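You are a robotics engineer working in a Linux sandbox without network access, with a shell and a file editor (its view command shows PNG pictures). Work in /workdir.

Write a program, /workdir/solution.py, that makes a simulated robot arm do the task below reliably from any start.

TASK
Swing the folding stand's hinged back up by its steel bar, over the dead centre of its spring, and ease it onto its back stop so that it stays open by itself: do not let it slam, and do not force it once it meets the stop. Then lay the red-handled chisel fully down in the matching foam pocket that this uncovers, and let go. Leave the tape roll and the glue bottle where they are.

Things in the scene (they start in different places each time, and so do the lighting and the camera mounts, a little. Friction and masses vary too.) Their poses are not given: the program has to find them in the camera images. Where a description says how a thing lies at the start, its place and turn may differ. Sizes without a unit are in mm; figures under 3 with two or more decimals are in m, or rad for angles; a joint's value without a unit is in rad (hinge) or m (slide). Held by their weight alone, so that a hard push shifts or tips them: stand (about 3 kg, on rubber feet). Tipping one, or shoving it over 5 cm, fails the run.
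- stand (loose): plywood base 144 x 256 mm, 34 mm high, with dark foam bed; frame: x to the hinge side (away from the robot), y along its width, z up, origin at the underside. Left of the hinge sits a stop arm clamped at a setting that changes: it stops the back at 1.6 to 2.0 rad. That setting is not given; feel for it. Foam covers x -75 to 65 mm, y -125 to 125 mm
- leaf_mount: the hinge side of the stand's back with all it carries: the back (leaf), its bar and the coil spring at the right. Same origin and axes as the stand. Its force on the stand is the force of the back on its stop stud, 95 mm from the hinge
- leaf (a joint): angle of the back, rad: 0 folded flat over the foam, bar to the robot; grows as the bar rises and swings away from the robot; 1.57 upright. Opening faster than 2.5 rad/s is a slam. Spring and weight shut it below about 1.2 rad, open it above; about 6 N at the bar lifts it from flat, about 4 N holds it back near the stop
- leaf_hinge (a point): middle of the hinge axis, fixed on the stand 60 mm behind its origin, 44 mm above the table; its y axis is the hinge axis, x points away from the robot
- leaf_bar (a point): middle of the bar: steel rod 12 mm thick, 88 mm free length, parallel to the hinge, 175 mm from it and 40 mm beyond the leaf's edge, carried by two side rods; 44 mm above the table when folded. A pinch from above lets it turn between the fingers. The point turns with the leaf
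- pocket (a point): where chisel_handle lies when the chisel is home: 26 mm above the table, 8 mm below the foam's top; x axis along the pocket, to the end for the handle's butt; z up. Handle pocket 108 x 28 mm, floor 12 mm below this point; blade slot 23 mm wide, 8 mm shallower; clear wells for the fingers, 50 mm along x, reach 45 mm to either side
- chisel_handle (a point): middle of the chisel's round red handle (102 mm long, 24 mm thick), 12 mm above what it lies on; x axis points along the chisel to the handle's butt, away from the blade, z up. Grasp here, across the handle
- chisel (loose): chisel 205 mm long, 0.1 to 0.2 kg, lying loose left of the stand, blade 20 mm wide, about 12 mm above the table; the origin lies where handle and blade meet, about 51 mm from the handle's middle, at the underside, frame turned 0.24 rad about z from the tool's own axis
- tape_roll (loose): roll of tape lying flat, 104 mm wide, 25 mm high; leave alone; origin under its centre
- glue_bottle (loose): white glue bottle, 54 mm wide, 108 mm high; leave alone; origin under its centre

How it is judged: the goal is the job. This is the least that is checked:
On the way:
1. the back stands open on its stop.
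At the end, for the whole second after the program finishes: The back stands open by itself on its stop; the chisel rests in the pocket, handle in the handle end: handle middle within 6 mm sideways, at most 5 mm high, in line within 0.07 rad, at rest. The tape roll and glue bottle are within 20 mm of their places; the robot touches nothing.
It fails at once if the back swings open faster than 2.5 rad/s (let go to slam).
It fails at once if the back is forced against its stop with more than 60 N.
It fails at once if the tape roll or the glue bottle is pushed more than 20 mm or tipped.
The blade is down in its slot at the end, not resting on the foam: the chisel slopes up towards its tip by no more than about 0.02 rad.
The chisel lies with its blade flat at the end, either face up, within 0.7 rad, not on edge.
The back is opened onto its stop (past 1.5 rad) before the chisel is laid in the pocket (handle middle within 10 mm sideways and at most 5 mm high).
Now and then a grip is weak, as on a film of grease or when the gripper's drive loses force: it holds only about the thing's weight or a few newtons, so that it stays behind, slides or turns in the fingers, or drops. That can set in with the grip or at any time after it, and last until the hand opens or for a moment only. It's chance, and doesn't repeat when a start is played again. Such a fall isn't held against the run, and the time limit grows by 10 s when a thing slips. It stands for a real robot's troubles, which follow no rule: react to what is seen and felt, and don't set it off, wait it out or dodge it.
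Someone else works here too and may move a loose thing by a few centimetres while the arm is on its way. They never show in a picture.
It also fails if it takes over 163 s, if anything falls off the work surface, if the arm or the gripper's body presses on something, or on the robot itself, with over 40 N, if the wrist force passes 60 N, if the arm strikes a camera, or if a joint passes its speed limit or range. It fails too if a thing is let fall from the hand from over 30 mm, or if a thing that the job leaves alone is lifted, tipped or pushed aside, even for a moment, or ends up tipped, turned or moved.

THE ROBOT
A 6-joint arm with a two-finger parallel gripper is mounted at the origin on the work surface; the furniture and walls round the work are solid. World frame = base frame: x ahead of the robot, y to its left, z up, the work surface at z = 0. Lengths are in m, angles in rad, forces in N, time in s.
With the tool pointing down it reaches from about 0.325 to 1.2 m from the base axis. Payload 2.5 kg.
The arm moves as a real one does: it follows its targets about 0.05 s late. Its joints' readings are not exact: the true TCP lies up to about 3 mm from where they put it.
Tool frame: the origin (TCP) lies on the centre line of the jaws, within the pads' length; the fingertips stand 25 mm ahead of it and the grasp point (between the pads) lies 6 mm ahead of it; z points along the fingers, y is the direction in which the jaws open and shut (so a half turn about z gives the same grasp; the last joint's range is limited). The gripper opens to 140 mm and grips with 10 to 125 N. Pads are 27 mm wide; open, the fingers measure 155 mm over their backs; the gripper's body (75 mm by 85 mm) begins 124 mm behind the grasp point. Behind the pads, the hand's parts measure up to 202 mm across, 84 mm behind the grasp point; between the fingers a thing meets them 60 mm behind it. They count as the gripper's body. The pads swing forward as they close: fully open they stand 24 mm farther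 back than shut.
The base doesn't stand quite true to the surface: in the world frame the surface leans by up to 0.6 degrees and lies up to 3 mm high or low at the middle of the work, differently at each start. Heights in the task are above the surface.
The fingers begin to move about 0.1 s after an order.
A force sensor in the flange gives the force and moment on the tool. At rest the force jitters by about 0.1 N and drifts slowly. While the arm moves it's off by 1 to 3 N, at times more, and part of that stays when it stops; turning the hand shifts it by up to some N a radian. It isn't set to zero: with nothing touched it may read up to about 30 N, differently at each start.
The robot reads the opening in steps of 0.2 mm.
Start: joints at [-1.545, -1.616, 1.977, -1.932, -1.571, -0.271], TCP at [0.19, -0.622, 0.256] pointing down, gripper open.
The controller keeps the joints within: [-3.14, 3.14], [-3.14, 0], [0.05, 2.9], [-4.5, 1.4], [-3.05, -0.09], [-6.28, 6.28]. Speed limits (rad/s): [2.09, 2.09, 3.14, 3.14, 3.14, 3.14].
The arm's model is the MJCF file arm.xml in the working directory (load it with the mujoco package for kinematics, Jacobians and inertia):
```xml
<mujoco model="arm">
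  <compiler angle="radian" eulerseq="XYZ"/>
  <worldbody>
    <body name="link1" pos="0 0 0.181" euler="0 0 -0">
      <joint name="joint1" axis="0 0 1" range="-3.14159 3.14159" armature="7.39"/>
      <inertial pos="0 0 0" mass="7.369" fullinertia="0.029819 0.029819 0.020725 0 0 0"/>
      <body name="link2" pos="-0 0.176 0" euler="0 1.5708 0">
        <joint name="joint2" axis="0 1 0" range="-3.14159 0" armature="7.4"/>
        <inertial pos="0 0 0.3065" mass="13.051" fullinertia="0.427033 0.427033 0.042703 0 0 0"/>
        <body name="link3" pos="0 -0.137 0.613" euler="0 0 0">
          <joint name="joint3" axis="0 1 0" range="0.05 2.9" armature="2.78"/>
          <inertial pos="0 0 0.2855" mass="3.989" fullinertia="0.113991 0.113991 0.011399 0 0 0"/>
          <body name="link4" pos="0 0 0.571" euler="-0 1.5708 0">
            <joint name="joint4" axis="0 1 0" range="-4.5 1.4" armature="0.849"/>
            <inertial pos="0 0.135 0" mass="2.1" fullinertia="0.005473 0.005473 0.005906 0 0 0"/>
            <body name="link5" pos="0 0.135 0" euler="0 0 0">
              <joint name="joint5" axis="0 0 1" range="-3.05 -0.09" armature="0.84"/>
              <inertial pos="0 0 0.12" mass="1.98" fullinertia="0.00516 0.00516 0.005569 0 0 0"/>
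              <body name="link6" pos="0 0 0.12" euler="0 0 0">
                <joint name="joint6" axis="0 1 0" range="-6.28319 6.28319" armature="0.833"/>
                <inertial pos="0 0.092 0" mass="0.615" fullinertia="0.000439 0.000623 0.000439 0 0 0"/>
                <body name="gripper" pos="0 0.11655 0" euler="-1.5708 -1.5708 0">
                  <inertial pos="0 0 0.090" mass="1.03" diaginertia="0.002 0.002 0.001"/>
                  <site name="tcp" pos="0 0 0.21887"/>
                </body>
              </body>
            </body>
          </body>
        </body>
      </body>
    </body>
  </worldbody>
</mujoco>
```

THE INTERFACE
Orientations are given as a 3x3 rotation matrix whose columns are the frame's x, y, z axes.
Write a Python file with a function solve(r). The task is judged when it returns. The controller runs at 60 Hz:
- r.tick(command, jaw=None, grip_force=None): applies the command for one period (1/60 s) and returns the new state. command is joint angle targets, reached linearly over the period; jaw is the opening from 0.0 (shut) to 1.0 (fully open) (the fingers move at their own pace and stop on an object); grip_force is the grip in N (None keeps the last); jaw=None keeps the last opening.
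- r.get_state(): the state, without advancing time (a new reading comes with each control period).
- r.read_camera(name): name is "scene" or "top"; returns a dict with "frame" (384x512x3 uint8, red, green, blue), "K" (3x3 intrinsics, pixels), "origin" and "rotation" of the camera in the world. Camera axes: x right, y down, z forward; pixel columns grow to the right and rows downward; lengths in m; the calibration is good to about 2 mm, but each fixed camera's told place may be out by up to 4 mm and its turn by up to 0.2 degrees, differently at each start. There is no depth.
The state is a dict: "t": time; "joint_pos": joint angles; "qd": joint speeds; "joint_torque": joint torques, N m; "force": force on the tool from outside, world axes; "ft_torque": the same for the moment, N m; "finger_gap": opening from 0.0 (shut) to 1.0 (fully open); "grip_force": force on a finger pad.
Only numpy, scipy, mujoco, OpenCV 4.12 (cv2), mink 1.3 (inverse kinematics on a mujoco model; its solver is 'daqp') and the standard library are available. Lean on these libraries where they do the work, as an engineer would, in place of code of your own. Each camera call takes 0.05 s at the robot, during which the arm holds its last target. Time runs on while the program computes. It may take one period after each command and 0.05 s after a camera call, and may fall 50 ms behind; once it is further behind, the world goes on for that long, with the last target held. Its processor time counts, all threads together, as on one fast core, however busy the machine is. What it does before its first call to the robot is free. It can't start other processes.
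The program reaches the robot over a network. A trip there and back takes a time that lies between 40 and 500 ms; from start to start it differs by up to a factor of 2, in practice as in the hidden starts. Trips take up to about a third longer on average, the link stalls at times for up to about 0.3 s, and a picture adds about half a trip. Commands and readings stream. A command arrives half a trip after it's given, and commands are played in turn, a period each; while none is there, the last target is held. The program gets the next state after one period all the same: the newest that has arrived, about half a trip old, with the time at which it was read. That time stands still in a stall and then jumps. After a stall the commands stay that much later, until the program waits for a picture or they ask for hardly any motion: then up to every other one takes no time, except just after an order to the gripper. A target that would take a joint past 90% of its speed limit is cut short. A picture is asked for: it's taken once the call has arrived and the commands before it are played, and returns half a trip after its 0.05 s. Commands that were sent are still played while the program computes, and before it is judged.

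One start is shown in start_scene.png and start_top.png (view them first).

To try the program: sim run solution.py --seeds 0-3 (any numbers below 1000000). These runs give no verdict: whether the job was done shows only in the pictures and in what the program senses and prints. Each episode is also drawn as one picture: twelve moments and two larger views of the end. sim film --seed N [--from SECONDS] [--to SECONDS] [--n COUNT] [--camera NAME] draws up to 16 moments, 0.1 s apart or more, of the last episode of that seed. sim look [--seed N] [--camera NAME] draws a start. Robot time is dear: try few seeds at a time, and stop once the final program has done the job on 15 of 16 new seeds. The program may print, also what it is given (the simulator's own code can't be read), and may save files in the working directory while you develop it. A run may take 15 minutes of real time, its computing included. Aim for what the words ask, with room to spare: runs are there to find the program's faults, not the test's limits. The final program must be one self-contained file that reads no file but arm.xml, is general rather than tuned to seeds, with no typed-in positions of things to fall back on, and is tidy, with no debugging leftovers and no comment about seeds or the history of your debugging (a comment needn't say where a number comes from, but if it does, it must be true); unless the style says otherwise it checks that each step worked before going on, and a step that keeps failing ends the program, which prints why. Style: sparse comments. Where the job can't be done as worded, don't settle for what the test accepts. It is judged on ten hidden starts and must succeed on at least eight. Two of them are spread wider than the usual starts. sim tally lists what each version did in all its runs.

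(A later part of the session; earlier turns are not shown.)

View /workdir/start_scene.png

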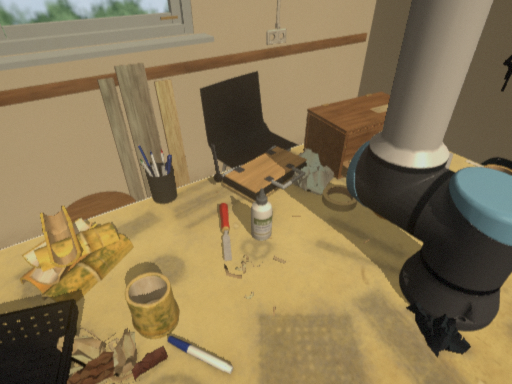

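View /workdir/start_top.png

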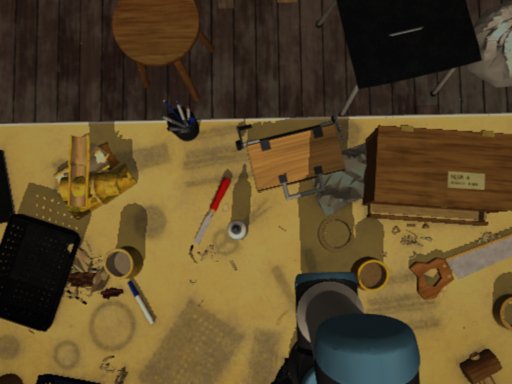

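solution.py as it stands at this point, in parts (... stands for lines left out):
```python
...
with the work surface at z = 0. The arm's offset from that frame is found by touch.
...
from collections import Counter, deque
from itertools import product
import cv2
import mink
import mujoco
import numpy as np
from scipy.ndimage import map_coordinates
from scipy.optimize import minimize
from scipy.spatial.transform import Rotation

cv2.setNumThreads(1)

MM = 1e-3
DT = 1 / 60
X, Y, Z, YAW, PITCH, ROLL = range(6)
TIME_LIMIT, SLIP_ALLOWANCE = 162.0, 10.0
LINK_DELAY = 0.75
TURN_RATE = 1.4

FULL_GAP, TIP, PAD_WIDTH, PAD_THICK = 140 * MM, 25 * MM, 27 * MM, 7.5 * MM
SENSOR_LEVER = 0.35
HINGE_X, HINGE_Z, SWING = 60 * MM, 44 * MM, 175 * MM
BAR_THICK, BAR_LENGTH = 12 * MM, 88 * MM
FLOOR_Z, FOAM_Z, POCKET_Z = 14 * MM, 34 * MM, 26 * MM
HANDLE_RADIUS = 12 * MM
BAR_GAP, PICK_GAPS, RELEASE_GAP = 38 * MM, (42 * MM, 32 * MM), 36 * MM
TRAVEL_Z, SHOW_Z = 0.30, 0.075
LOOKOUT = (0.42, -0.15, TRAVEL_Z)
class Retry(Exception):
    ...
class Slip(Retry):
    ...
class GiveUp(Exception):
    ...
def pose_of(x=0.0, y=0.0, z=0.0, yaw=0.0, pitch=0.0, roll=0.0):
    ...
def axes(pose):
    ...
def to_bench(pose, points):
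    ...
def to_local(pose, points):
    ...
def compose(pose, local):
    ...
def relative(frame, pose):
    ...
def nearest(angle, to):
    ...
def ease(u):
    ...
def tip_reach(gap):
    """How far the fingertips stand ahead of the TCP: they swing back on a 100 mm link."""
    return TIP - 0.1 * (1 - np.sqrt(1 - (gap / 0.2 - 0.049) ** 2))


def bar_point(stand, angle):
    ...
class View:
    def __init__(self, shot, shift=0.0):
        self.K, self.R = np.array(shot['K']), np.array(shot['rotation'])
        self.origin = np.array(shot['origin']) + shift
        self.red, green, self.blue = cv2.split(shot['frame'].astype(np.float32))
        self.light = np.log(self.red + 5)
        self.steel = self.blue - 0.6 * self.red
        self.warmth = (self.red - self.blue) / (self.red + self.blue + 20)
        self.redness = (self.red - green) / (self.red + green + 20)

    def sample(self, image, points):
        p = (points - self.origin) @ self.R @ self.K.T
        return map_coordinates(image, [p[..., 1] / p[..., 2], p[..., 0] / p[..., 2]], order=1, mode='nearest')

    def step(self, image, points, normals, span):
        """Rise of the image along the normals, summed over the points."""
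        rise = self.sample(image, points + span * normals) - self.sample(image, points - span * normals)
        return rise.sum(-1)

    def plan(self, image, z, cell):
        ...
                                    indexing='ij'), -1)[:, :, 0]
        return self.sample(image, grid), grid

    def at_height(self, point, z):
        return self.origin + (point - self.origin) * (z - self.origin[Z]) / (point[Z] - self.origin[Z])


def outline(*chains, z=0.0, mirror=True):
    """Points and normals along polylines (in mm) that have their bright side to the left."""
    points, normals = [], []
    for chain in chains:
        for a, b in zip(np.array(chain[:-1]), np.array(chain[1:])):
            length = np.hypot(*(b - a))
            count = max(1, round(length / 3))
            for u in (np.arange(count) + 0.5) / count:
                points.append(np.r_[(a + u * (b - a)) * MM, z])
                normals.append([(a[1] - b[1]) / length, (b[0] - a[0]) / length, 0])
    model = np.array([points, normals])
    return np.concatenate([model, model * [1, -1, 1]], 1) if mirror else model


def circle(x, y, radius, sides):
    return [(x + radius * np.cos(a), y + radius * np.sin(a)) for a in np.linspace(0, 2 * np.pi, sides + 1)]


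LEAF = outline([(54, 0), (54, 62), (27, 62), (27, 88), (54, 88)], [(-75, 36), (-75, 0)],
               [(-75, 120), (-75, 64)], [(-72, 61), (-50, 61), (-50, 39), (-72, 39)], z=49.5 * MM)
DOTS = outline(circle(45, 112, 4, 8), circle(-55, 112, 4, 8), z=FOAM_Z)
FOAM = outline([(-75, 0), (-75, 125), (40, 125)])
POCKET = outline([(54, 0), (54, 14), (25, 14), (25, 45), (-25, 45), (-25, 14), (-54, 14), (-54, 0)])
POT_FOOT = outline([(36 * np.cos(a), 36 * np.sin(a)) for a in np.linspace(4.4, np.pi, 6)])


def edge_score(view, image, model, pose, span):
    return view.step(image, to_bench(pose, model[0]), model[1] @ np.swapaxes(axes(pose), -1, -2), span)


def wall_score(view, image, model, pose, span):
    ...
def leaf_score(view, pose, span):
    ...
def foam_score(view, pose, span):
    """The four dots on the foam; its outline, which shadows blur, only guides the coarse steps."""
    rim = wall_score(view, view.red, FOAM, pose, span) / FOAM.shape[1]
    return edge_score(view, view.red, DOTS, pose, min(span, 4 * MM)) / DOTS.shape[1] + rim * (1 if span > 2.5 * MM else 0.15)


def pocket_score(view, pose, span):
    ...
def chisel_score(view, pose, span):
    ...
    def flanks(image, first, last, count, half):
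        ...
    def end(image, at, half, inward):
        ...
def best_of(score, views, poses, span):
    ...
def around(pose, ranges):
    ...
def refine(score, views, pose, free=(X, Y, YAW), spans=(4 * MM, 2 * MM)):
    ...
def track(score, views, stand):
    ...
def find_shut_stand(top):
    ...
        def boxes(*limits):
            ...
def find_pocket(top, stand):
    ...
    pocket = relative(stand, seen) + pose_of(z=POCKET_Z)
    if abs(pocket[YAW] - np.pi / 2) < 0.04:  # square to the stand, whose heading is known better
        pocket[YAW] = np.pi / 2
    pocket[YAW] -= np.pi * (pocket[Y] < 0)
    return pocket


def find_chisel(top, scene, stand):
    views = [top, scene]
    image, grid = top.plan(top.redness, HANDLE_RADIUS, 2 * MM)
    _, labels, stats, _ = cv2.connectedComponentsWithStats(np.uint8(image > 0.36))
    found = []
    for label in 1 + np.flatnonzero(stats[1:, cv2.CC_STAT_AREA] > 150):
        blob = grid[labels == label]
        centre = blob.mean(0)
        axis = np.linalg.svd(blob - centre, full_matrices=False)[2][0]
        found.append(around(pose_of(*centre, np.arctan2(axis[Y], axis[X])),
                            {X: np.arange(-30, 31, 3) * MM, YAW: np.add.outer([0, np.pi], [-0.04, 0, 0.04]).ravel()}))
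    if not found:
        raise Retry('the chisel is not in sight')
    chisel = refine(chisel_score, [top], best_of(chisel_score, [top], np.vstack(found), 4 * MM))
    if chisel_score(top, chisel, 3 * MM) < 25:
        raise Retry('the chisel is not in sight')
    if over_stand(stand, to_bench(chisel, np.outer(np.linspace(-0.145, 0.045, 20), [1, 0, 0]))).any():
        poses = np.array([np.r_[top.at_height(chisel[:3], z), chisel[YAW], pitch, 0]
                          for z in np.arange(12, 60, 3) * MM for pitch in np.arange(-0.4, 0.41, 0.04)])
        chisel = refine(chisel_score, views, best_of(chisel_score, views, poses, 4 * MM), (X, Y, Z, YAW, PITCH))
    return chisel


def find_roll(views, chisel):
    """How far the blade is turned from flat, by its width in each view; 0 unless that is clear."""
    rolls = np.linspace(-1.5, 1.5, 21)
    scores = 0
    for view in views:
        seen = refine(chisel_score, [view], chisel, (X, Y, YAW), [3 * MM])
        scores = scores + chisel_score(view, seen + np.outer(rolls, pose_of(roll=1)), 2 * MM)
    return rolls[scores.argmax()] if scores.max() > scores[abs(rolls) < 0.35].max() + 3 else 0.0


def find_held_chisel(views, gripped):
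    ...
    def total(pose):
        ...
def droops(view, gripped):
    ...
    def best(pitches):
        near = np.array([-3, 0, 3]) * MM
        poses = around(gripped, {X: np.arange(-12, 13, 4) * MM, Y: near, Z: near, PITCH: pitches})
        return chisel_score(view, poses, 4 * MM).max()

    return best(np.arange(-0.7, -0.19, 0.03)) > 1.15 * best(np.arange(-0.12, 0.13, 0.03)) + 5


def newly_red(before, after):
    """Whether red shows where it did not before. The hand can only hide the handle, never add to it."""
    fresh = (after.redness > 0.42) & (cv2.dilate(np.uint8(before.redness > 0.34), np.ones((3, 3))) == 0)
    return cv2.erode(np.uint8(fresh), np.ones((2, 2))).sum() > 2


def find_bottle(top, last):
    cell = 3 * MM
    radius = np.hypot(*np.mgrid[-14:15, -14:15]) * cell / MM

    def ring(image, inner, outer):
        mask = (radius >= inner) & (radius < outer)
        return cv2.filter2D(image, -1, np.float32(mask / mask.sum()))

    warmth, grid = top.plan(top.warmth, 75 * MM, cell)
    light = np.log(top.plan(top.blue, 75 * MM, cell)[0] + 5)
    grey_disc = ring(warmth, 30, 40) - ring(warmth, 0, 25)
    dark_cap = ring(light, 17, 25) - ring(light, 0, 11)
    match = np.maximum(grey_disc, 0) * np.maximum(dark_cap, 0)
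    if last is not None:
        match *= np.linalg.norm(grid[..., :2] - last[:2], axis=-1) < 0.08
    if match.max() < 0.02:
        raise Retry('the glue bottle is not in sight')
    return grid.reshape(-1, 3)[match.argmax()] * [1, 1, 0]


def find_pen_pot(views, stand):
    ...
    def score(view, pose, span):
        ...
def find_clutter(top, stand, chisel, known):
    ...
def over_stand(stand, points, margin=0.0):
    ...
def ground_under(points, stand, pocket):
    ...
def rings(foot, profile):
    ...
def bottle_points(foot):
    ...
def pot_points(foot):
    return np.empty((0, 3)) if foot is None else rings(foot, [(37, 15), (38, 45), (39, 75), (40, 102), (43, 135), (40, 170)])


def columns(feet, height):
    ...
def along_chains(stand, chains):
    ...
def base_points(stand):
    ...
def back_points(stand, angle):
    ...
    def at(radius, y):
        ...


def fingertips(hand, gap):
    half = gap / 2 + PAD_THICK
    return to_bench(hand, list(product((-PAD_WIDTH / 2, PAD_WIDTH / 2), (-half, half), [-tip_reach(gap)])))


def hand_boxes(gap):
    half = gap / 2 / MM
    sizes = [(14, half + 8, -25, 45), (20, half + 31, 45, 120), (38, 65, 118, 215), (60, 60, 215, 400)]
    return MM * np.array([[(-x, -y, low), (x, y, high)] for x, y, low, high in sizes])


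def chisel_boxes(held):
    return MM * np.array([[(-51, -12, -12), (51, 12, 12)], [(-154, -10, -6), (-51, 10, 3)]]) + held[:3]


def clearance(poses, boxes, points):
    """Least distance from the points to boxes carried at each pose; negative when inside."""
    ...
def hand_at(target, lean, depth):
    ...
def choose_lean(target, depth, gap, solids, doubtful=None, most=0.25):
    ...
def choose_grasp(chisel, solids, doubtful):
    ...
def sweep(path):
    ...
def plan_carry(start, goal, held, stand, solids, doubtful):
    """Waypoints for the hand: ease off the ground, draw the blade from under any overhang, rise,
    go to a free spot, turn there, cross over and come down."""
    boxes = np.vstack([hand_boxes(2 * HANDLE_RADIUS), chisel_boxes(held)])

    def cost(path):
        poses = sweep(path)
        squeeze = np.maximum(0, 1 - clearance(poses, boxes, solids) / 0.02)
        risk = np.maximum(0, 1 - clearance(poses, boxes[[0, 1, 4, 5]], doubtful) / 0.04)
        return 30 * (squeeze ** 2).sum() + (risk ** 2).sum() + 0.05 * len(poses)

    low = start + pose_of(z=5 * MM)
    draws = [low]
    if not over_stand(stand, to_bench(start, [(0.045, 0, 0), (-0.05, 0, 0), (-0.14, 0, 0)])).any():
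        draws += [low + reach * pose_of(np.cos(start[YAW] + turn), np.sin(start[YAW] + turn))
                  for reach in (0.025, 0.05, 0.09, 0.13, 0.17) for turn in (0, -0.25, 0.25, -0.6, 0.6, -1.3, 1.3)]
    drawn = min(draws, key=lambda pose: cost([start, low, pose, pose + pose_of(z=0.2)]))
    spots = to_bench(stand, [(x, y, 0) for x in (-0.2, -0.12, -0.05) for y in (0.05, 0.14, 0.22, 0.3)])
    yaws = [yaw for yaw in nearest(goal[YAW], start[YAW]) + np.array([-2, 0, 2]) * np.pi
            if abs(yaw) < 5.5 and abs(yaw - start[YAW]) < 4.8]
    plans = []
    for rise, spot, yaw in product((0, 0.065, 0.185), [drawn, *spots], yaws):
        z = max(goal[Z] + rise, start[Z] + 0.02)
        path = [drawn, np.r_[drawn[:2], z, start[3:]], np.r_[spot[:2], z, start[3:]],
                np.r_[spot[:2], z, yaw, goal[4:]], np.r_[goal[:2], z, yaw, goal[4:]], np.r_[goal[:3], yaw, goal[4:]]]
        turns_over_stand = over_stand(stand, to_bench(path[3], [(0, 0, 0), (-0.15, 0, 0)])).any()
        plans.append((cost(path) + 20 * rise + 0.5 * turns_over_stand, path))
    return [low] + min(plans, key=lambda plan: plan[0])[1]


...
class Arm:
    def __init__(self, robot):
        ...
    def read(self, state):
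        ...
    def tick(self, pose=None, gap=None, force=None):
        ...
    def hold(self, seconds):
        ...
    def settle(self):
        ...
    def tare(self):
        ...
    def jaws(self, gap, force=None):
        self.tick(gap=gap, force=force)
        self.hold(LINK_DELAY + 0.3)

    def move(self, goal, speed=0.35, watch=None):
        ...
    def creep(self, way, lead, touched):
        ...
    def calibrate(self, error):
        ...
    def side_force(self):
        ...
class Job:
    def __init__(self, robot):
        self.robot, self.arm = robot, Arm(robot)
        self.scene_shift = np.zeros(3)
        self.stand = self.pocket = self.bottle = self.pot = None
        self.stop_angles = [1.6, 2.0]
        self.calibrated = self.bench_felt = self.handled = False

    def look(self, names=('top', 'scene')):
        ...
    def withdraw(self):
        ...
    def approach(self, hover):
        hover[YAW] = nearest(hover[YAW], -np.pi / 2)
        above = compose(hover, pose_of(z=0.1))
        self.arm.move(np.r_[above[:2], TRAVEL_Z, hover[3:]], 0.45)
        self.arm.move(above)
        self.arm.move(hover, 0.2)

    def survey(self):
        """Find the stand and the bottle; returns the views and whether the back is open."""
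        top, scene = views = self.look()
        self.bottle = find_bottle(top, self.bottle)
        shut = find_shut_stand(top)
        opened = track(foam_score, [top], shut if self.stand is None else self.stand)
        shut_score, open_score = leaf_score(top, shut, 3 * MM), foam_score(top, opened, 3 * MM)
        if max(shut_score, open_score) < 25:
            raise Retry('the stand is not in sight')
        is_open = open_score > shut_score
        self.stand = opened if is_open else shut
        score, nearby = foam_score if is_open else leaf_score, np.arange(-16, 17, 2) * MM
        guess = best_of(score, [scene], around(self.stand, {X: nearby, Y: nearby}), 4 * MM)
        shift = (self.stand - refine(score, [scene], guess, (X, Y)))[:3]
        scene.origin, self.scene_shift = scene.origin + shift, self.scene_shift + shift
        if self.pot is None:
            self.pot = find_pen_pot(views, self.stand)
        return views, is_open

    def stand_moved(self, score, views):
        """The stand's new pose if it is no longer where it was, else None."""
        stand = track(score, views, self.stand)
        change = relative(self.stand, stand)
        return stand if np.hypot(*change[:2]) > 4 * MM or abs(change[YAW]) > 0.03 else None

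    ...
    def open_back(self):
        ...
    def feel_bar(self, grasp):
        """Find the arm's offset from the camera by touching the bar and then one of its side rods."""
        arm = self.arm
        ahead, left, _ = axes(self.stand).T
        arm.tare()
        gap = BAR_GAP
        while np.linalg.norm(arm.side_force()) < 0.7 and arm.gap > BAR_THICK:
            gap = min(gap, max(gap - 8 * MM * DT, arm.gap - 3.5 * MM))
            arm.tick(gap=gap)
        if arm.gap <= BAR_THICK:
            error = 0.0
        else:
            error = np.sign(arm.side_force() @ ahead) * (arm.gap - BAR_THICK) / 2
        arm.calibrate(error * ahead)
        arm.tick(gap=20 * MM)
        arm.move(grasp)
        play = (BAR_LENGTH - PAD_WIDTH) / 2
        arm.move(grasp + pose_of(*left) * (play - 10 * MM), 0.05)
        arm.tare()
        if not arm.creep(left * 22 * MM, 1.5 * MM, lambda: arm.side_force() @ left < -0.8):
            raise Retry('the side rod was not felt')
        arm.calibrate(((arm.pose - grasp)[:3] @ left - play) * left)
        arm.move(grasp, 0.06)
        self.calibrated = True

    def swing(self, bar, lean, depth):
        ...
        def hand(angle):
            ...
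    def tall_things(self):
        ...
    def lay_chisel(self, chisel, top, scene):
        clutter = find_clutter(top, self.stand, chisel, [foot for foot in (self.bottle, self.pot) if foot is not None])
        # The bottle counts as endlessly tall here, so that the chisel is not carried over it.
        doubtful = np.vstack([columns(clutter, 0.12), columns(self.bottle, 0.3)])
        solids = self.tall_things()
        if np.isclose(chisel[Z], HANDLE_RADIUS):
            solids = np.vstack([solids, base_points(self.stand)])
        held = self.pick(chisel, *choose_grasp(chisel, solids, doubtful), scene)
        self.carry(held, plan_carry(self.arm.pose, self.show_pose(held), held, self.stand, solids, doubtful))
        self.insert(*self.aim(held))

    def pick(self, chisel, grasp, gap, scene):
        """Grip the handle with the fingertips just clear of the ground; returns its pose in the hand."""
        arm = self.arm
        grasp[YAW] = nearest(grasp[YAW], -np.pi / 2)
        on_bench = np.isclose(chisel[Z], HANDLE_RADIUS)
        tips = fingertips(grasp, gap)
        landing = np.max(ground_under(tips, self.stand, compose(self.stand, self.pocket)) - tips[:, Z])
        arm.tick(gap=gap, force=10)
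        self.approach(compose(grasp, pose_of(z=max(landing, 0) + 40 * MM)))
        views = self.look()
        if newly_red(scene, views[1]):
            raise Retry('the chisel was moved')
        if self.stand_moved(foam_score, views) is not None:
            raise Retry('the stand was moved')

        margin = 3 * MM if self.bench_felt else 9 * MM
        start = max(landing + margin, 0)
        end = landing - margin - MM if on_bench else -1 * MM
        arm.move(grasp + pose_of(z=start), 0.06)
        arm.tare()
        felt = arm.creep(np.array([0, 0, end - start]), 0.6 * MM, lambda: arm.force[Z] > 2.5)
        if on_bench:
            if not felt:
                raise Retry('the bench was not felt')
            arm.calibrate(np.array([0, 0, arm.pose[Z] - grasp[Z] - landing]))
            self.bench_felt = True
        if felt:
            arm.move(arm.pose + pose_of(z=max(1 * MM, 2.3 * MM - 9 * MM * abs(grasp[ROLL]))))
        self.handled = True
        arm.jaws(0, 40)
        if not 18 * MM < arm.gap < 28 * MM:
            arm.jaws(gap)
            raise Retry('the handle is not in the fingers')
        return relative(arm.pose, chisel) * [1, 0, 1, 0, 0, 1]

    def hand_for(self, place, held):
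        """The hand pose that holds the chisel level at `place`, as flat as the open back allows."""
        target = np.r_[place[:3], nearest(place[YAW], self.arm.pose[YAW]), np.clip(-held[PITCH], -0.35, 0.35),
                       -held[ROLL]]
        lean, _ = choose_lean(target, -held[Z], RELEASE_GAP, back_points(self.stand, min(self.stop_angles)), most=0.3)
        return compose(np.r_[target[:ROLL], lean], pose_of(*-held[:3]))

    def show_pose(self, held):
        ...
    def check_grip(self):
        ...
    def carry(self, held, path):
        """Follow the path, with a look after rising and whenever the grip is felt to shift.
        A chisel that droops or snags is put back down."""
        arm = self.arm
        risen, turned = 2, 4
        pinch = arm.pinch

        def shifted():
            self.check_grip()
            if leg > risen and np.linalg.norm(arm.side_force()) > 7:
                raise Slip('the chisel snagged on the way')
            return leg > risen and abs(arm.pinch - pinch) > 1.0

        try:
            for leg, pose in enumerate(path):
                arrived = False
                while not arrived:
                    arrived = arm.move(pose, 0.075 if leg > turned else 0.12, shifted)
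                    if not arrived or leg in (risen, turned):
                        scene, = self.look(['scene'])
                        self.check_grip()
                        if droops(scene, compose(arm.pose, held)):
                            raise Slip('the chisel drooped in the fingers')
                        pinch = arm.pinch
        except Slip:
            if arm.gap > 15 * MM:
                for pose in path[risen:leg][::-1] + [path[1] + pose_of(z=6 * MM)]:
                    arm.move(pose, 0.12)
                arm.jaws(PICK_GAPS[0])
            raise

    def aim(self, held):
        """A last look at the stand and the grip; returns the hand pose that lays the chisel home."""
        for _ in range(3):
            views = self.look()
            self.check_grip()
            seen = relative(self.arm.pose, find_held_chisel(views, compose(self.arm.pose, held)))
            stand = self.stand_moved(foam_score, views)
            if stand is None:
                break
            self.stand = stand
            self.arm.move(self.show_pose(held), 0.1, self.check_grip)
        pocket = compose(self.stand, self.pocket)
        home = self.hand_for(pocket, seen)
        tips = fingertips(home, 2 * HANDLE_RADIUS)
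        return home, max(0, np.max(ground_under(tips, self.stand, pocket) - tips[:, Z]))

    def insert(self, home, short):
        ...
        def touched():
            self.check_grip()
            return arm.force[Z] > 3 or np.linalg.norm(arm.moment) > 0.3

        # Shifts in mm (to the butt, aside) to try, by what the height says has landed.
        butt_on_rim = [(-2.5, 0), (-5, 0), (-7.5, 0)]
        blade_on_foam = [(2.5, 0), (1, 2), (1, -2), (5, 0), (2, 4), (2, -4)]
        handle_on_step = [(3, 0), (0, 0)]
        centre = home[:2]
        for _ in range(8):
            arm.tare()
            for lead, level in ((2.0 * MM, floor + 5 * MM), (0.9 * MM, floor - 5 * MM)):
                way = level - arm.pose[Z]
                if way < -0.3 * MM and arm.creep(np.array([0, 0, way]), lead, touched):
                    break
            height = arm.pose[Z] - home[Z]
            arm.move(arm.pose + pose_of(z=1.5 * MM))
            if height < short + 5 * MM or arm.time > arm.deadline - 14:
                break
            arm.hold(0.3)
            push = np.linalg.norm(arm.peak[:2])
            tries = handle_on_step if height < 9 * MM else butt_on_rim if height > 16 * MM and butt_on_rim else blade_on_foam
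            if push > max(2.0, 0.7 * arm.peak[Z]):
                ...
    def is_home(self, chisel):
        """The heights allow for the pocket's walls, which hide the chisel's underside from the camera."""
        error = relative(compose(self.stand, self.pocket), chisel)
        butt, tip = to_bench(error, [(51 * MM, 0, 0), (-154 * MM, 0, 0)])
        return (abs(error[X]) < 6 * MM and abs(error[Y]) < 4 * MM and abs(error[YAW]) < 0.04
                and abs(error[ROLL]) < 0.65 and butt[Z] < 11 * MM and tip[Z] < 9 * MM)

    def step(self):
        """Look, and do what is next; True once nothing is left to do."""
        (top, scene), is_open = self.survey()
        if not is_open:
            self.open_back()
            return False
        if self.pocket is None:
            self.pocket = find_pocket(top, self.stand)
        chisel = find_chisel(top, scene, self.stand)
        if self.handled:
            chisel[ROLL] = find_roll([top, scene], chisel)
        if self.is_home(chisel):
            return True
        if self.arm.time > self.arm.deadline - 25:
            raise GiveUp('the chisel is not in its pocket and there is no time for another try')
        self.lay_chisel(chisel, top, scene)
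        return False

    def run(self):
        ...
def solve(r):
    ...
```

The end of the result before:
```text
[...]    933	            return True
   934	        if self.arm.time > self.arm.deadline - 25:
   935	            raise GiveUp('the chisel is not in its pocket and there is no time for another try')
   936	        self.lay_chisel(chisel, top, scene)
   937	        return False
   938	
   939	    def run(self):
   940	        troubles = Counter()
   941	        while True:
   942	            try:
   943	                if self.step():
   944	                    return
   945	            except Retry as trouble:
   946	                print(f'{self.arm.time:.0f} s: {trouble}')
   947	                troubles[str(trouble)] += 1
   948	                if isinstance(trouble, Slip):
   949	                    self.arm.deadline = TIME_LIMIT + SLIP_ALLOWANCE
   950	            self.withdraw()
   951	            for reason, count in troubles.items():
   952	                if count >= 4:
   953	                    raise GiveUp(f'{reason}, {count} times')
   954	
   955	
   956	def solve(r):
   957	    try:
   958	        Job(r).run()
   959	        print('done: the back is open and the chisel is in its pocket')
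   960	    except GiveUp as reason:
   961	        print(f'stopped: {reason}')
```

```bash
cd /workdir; python - <<'E'
s=open('solution.py').read()
def rep(a,b):
    global s
    assert s.count(a)==1,(a,s.count(a)); s=s.replace(a,b)
def between(a,b,new):
    global s
    i=s.index(a); j=s.index(b,i) if b else len(s); s=s[:i]+new+s[j:]
rep("TIME_LIMIT, SLIP_ALLOWANCE = 162.0, 10.0\n","TIME_LIMIT, SLIP_ALLOWANCE = 162.0, 10.0\nMOST_TRIES = 5\n")
rep("they swing back on a 100 mm link.","they swing back as the jaws open.")
rep("self.red, green, self.blue = cv2.split","self.red, green, self.blue = cv2.split")
rep('''    def sample(self, image, points):
        p = (points - self.origin) @ self.R @ self.K.T
        return map_coordinates(image, [p[..., 1] / p[..., 2], p[..., 0] / p[..., 2]], order=1, mode='nearest')
''','''    def pixels(self, points):
        p = (points - self.origin) @ self.R @ self.K.T
        return p[..., 1] / p[..., 2], p[..., 0] / p[..., 2]

    def sample(self, image, points):
        return map_coordinates(image, self.pixels(points), order=1, mode='nearest')
''')
rep('''def outline(*chains, z=0.0, mirror=True):
    """Points and normals along polylines (in mm) that have their bright side to the left."""''','''def outline(*chains, z=0.0):
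    """Points and normals along polylines (in mm, bright side to the left) and their mirror in y."""''')
rep("model * [1, -1, 1]], 1) if mirror else model","model * [1, -1, 1]], 1)")
rep("    return edge_score(view, view.red, DOTS, pose, min(span, 4 * MM)) / DOTS.shape[1] + rim * (1 if span > 2.5 * MM else 0.15)",
"    dots = edge_score(view, view.red, DOTS, pose, min(span, 4 * MM)) / DOTS.shape[1]\n    return dots + rim * (1 if span > 2.5 * MM else 0.15)")
between("def find_chisel","def find_roll",'''def find_chisel(top, scene, stand, heading=None):
    """The chisel, on the bench or on the stand. A known `heading` tells its ends apart."""
    image, grid = top.plan(top.redness, HANDLE_RADIUS, 2 * MM)
    _, labels, stats, _ = cv2.connectedComponentsWithStats(np.uint8(image > 0.36))
    offsets = {X: np.arange(-30, 31, 3) * MM, YAW: np.add.outer([0, np.pi], [-0.04, 0, 0.04]).ravel()}
    guesses = []
    for label in 1 + np.flatnonzero(stats[1:, cv2.CC_STAT_AREA] > 150):
        blob = grid[labels == label]
        centre = blob.mean(0)
        axis = np.linalg.svd(blob - centre, full_matrices=False)[2][0]
        guesses += [pose for pose in around(pose_of(*centre, np.arctan2(axis[Y], axis[X])), offsets)
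                    if heading is None or np.cos(pose[YAW] - heading) > 0]
    if not guesses:
        raise Retry('the chisel is not in sight')
    level = refine(chisel_score, [top], best_of(chisel_score, [top], np.array(guesses), 4 * MM))
    if chisel_score(top, level, 3 * MM) < 25:
        raise Retry('the chisel is not in sight')
    level[Z] = HANDLE_RADIUS
    if not over_stand(stand, to_bench(level, np.outer(np.linspace(-0.145, 0.045, 20), [1, 0, 0]))).any():
        return level
    views = [top, scene]
    poses = np.array([np.r_[top.at_height(level[:3], z), level[YAW], pitch, 0]
                      for z in np.arange(12, 60, 3) * MM for pitch in np.arange(-0.4, 0.41, 0.04)])
    raised = refine(chisel_score, views, best_of(chisel_score, views, poses, 4 * MM), (X, Y, Z, YAW, PITCH))
    return level if raised[Z] < 17 * MM and abs(raised[PITCH]) < 0.06 else raised


def on_bench(chisel):
    return chisel[Z] == HANDLE_RADIUS


''')
between("def newly_red","def find_bottle",'''def chisel_moved(before, after, chisel):
    """Whether red shows near the chisel where it did not before. The hand can only hide red."""
    row, col = before.pixels(chisel[:3])
    rows, cols = np.indices(before.red.shape)
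    was_red = cv2.dilate(np.uint8(before.redness > 0.34), np.ones((3, 3))) > 0
    fresh = (after.redness > 0.42) & ~was_red & (np.hypot(rows - row, cols - col) < 50)
    return cv2.erode(np.uint8(fresh), np.ones((2, 2))).sum() > 2


''')
rep("def find_bottle(top, last):\n",'def find_bottle(top, last):\n    """The bottle\'s foot, by its grey shoulder and dark cap; near where it was `last` seen, if it was."""\n')
rep('''    if match.max() < 0.02:
        raise Retry('the glue bottle is not in sight')
    return grid.reshape(-1, 3)[match.argmax()] * [1, 1, 0]
''','''    if match.max() > 0.02:
        return grid.reshape(-1, 3)[match.argmax()] * [1, 1, 0]
    if last is None:
        raise Retry('the glue bottle is not in sight')
    return last
''')
rep('''    return np.empty((0, 3)) if foot is None else rings(foot, [(37, 15), (38, 45), (39, 75), (40, 102), (43, 135), (40, 170)])''',
'''    if foot is None:
        return np.empty((0, 3))
    return rings(foot, [(37, 15), (38, 45), (39, 75), (40, 102), (43, 135), (40, 170)])''')
rep('''        self.tick(gap=gap, force=force)
        self.hold(LINK_DELAY + 0.3)
''','''        before = self.gap
        self.tick(gap=gap, force=force)
        end = self.time + 2.0
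        while abs(self.gap - before) < 1 * MM and self.time < end:
            self.tick()
        self.hold(0.4)
''')
rep("self.stand = self.pocket = self.bottle = self.pot = None","self.stand = self.pocket = self.bottle = self.pot = self.heading = None")
rep("    def survey(self):\n        \"\"\"Find the stand and the bottle; returns the views and whether the back is open.\"\"\"","    def survey(self):\n        \"\"\"Find the stand, the bottle and the pot, and line the scene camera up with the top one.\n        Returns the views and whether the back is open.\"\"\"")
rep("        return stand if np.hypot(*change[:2]) > 4 * MM or abs(change[YAW]) > 0.03 else None\n",
'''        new, old = (sum(score(view, pose, 3 * MM) for view in views) for pose in (stand, self.stand))
        moved = np.hypot(*change[:2]) > 4 * MM or abs(change[YAW]) > 0.03
        return stand if moved and new > 1.15 * old else None
''')
between("        if arm.gap <= BAR_THICK:","        self.calibrated = True",'''        arm.calibrate(np.sign(arm.side_force() @ ahead) * max(arm.gap - BAR_THICK, 0) / 2 * ahead)
        arm.tick(gap=20 * MM)
        arm.move(grasp)
        play = (BAR_LENGTH - PAD_WIDTH) / 2
        room = clearance(grasp + play * pose_of(*left), hand_boxes(20 * MM), bottle_points(self.bottle))
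        side = left if room > 8 * MM else -left
        arm.move(grasp + (play - 10 * MM) * pose_of(*side), 0.05)
        arm.tare()
        if not arm.creep(side * 22 * MM, 1.5 * MM, lambda: arm.side_force() @ side < -0.8):
            raise Retry('the side rod was not felt')
        arm.calibrate(((arm.pose - grasp)[:3] @ side - play) * side)
        arm.move(grasp, 0.06)
''')
rep("        clutter = find_clutter(top, self.stand, chisel, [foot for foot in (self.bottle, self.pot) if foot is not None])\n",
"        known = [foot for foot in (self.bottle, self.pot) if foot is not None]\n        clutter = find_clutter(top, self.stand, chisel, known)\n")
rep("        if np.isclose(chisel[Z], HANDLE_RADIUS):\n","        if on_bench(chisel):\n")
rep("        on_bench = np.isclose(chisel[Z], HANDLE_RADIUS)\n","")
rep("if on_bench else -1 * MM","if on_bench(chisel) else -1 * MM"); rep("        if on_bench:\n","        if on_bench(chisel):\n")
rep("newly_red(scene, views[1])","chisel_moved(scene, views[1], chisel)")
rep("margin = 3 * MM if self.bench_felt else 9 * MM","margin = 4 * MM if self.bench_felt else 9 * MM")
rep("        self.handled = True\n","        self.handled, self.heading = True, None\n")
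rep('''        target = np.r_[place[:3], nearest(place[YAW], self.arm.pose[YAW]), np.clip(-held[PITCH], -0.35, 0.35),
                       -held[ROLL]]
        lean, _ = choose_lean(target, -held[Z], RELEASE_GAP, back_points(self.stand, min(self.stop_angles)), most=0.3)
''','''        yaw, pitch = nearest(place[YAW], self.arm.pose[YAW]), np.clip(-held[PITCH], -0.35, 0.35)
        target = pose_of(*place[:3], yaw, pitch, -held[ROLL])
        back = back_points(self.stand, min(self.stop_angles))
        lean, _ = choose_lean(target, -held[Z], RELEASE_GAP, back, most=0.3)
''')
rep('"""Follow the path, with a look after rising and whenever the grip is felt to shift.','"""Follow the path, with a look after rising, after turning and whenever the grip shifts.')
rep('''returns the hand pose that lays the chisel home."""''','''returns the hand pose that lays the chisel home,
        and how far short of it the fingertips would land."""''')
rep("            tries = handle_on_step if height < 9 * MM else butt_on_rim if height > 16 * MM and butt_on_rim else blade_on_foam\n",
"            tries = handle_on_step if height < 9 * MM else blade_on_foam\n            if height > 16 * MM and butt_on_rim:\n                tries = butt_on_rim\n")
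between("    def step(self):\n        \"\"\"Look, and","def solve",'''    def next_step(self):
        """Look at how things stand; returns what is to be done, as a name and a function."""
        (top, scene), is_open = self.survey()
        chisel = find_chisel(top, scene, self.stand, self.heading)
        if not is_open:
            self.heading = chisel[YAW]  # the open back may hide the blade
            return 'open the back', self.open_back
        if self.pocket is None:
            self.pocket = find_pocket(top, self.stand)
        if self.handled:
            chisel[ROLL] = find_roll([top, scene], chisel)
        if self.is_home(chisel):
            return 'finish', None
        return 'lay the chisel in its pocket', lambda: self.lay_chisel(chisel, top, scene)

    def run(self):
        tries = Counter()
        while True:
            name = 'find the things'
            try:
                name, step = self.next_step()
                if step is None:
                    return
                if tries[name] == MOST_TRIES:
                    raise GiveUp(f'could not {name} in {MOST_TRIES} tries')
                if self.arm.time > self.arm.deadline - 25:
                    raise GiveUp(f'no time is left to {name}')
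                print(f'{self.arm.time:.0f} s: going to {name}')
                step()
            except Retry as trouble:
                print(f'{self.arm.time:.0f} s: {trouble}')
                if tries[name] == MOST_TRIES:
                    raise GiveUp(f'could not {name}: {trouble}') from trouble
                if isinstance(trouble, Slip):
                    self.arm.deadline = TIME_LIMIT + SLIP_ALLOWANCE
            tries[name] += 1
            self.withdraw()


''')
rep("def circle(x, y, radius, sides):\n    return [(x + radius * np.cos(a), y + radius * np.sin(a)) for a in np.linspace(0, 2 * np.pi, sides + 1)]",
"def arc(x, y, radius, first=0.0, last=2 * np.pi):\n    return [(x + radius * np.cos(a), y + radius * np.sin(a)) for a in np.linspace(first, last, 9)]")
rep("circle(45, 112, 4, 8), circle(-55, 112, 4, 8)","arc(45, 112, 4), arc(-55, 112, 4)")
rep("outline([(36 * np.cos(a), 36 * np.sin(a)) for a in np.linspace(4.4, np.pi, 6)])","outline(arc(0, 0, 36, 4.4, np.pi))")
rep('''def chisel_boxes(held):''','''def chisel_boxes(held):''')
rep("def hand_boxes(gap):\n",'def hand_boxes(gap):\n    """Fingers, knuckles, body and wrist."""\n')
rep("    boxes = np.vstack([hand_boxes(2 * HANDLE_RADIUS), chisel_boxes(held)])\n","    hand, load = hand_boxes(2 * HANDLE_RADIUS), chisel_boxes(held)\n")
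rep("clearance(poses, boxes, solids) / 0.02","clearance(poses, np.vstack([hand, load]), solids) / 0.02")
rep("boxes[[0, 1, 4, 5]]","np.vstack([hand[:2], load])")
rep('''        path = [drawn, np.r_[drawn[:2], z, start[3:]], np.r_[spot[:2], z, start[3:]],
                np.r_[spot[:2], z, yaw, goal[4:]], np.r_[goal[:2], z, yaw, goal[4:]], np.r_[goal[:3], yaw, goal[4:]]]
''','''        turned = np.r_[yaw, goal[PITCH:]]
        path = [drawn, np.r_[drawn[:2], z, start[3:]], np.r_[spot[:2], z, start[3:]],
                np.r_[spot[:2], z, turned], np.r_[goal[:2], z, turned], np.r_[goal[:3], turned]]
''')
open('solution.py','w').write(s)
E
awk 'length>120{print FILENAME": "FNR}' solution.py
cat > t14.py <<'E'
from solution import *
import pickle,glob,time,sys
np.set_printoptions(suppress=True,linewidth=200)
for f in sorted(glob.glob('data/r*')):
    D=pickle.load(open(f,'rb')); S=D['shots']; out=[f[5:9]]
    J=Job.__new__(Job); J.scene_shift=np.zeros(3); J.stand=J.pot=J.bottle=J.heading=J.pocket=None; J.handled=False; i=0
    while i<len(S):
        a=S[i]; n=2 if a['name']=='top' else 1
        V=[View(x['shot'],J.scene_shift*(x['name']=='scene')) for x in S[i:i+n]]; i+=n; J.look=lambda:V
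        gap=D['log'][a['i']-1][1][16]
        if a['pose'][2]>.25:
            name,_=J.next_step(); V0=V; out.append(name.split()[0]); ch=find_chisel(*V,J.stand,J.heading)
            if len(out)==2: out.append('pot'+str(None if J.pot is None else J.pot[:2].round(3)))
        elif n==2:
            m=J.stand_moved(leaf_score if name[0]=='o' else foam_score,V); out.append('MOVED' if m is not None else '-')
            if name[0]=='l' and gap>28: out.append('CHMOVED' if chisel_moved(V0[1],V[1],ch) else '.'); J.handled=True; J.heading=None
    print(*out)
S=pickle.load(open(glob.glob('data/r006*')[0],'rb'))['shots']; I=[k for k,s in enumerate(S) if s['name']=='top' and s['pose'][2]>.29]
ch=find_chisel(View(S[I[0]]['shot']),None,S[I[1]]['stand']); print('true move', chisel_moved(View(S[I[0]+1]['shot']),View(S[I[1]+3]['shot']),ch))
E
python t14.py
```

```text
r003 open pot[0.672 0.371] MOVED open - lay - . -
r004 open pot[0.676 0.374] MOVED open - lay - . -
r005 open pot[0.675 0.371] MOVED open - lay - .
r006 open pot[0.666 0.372] - lay - . lay - . lay - . - finish - finish -
r007 open pot[0.67  0.376] - lay - . lay - . lay - . lay - .
r008 open pot[0.675 0.371] MOVED open - lay - . - finish
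r009 open pot[0.666 0.372] - lay - . - finish
r010 open pot[0.67  0.376] - lay - . - finish
r011 open pot[0.678 0.375] MOVED open - lay - . - finish
r012 open pot[0.668 0.372] - lay - . - finish
r013 open pot[0.672 0.374] MOVED open - lay - . - finish
r014 open pot[0.674 0.382] - lay - . lay - . - finish
r015 open pot[0.662 0.368] MOVED open - lay - .
r016 open pot[0.667 0.368] - lay - . lay - . - finish
r017 open pot[0.675 0.371] - lay - . - lay - . - finish
r018 open pot[0.672 0.377] - open - lay - . - finish
r019 open pot[0.662 0.368] MOVED open - lay - . lay - . - finish
r020 open pot[0.677 0.371] - lay - . - finish
r021 open pot[0.675 0.373] - lay - . - lay - . - finish
true move True
```

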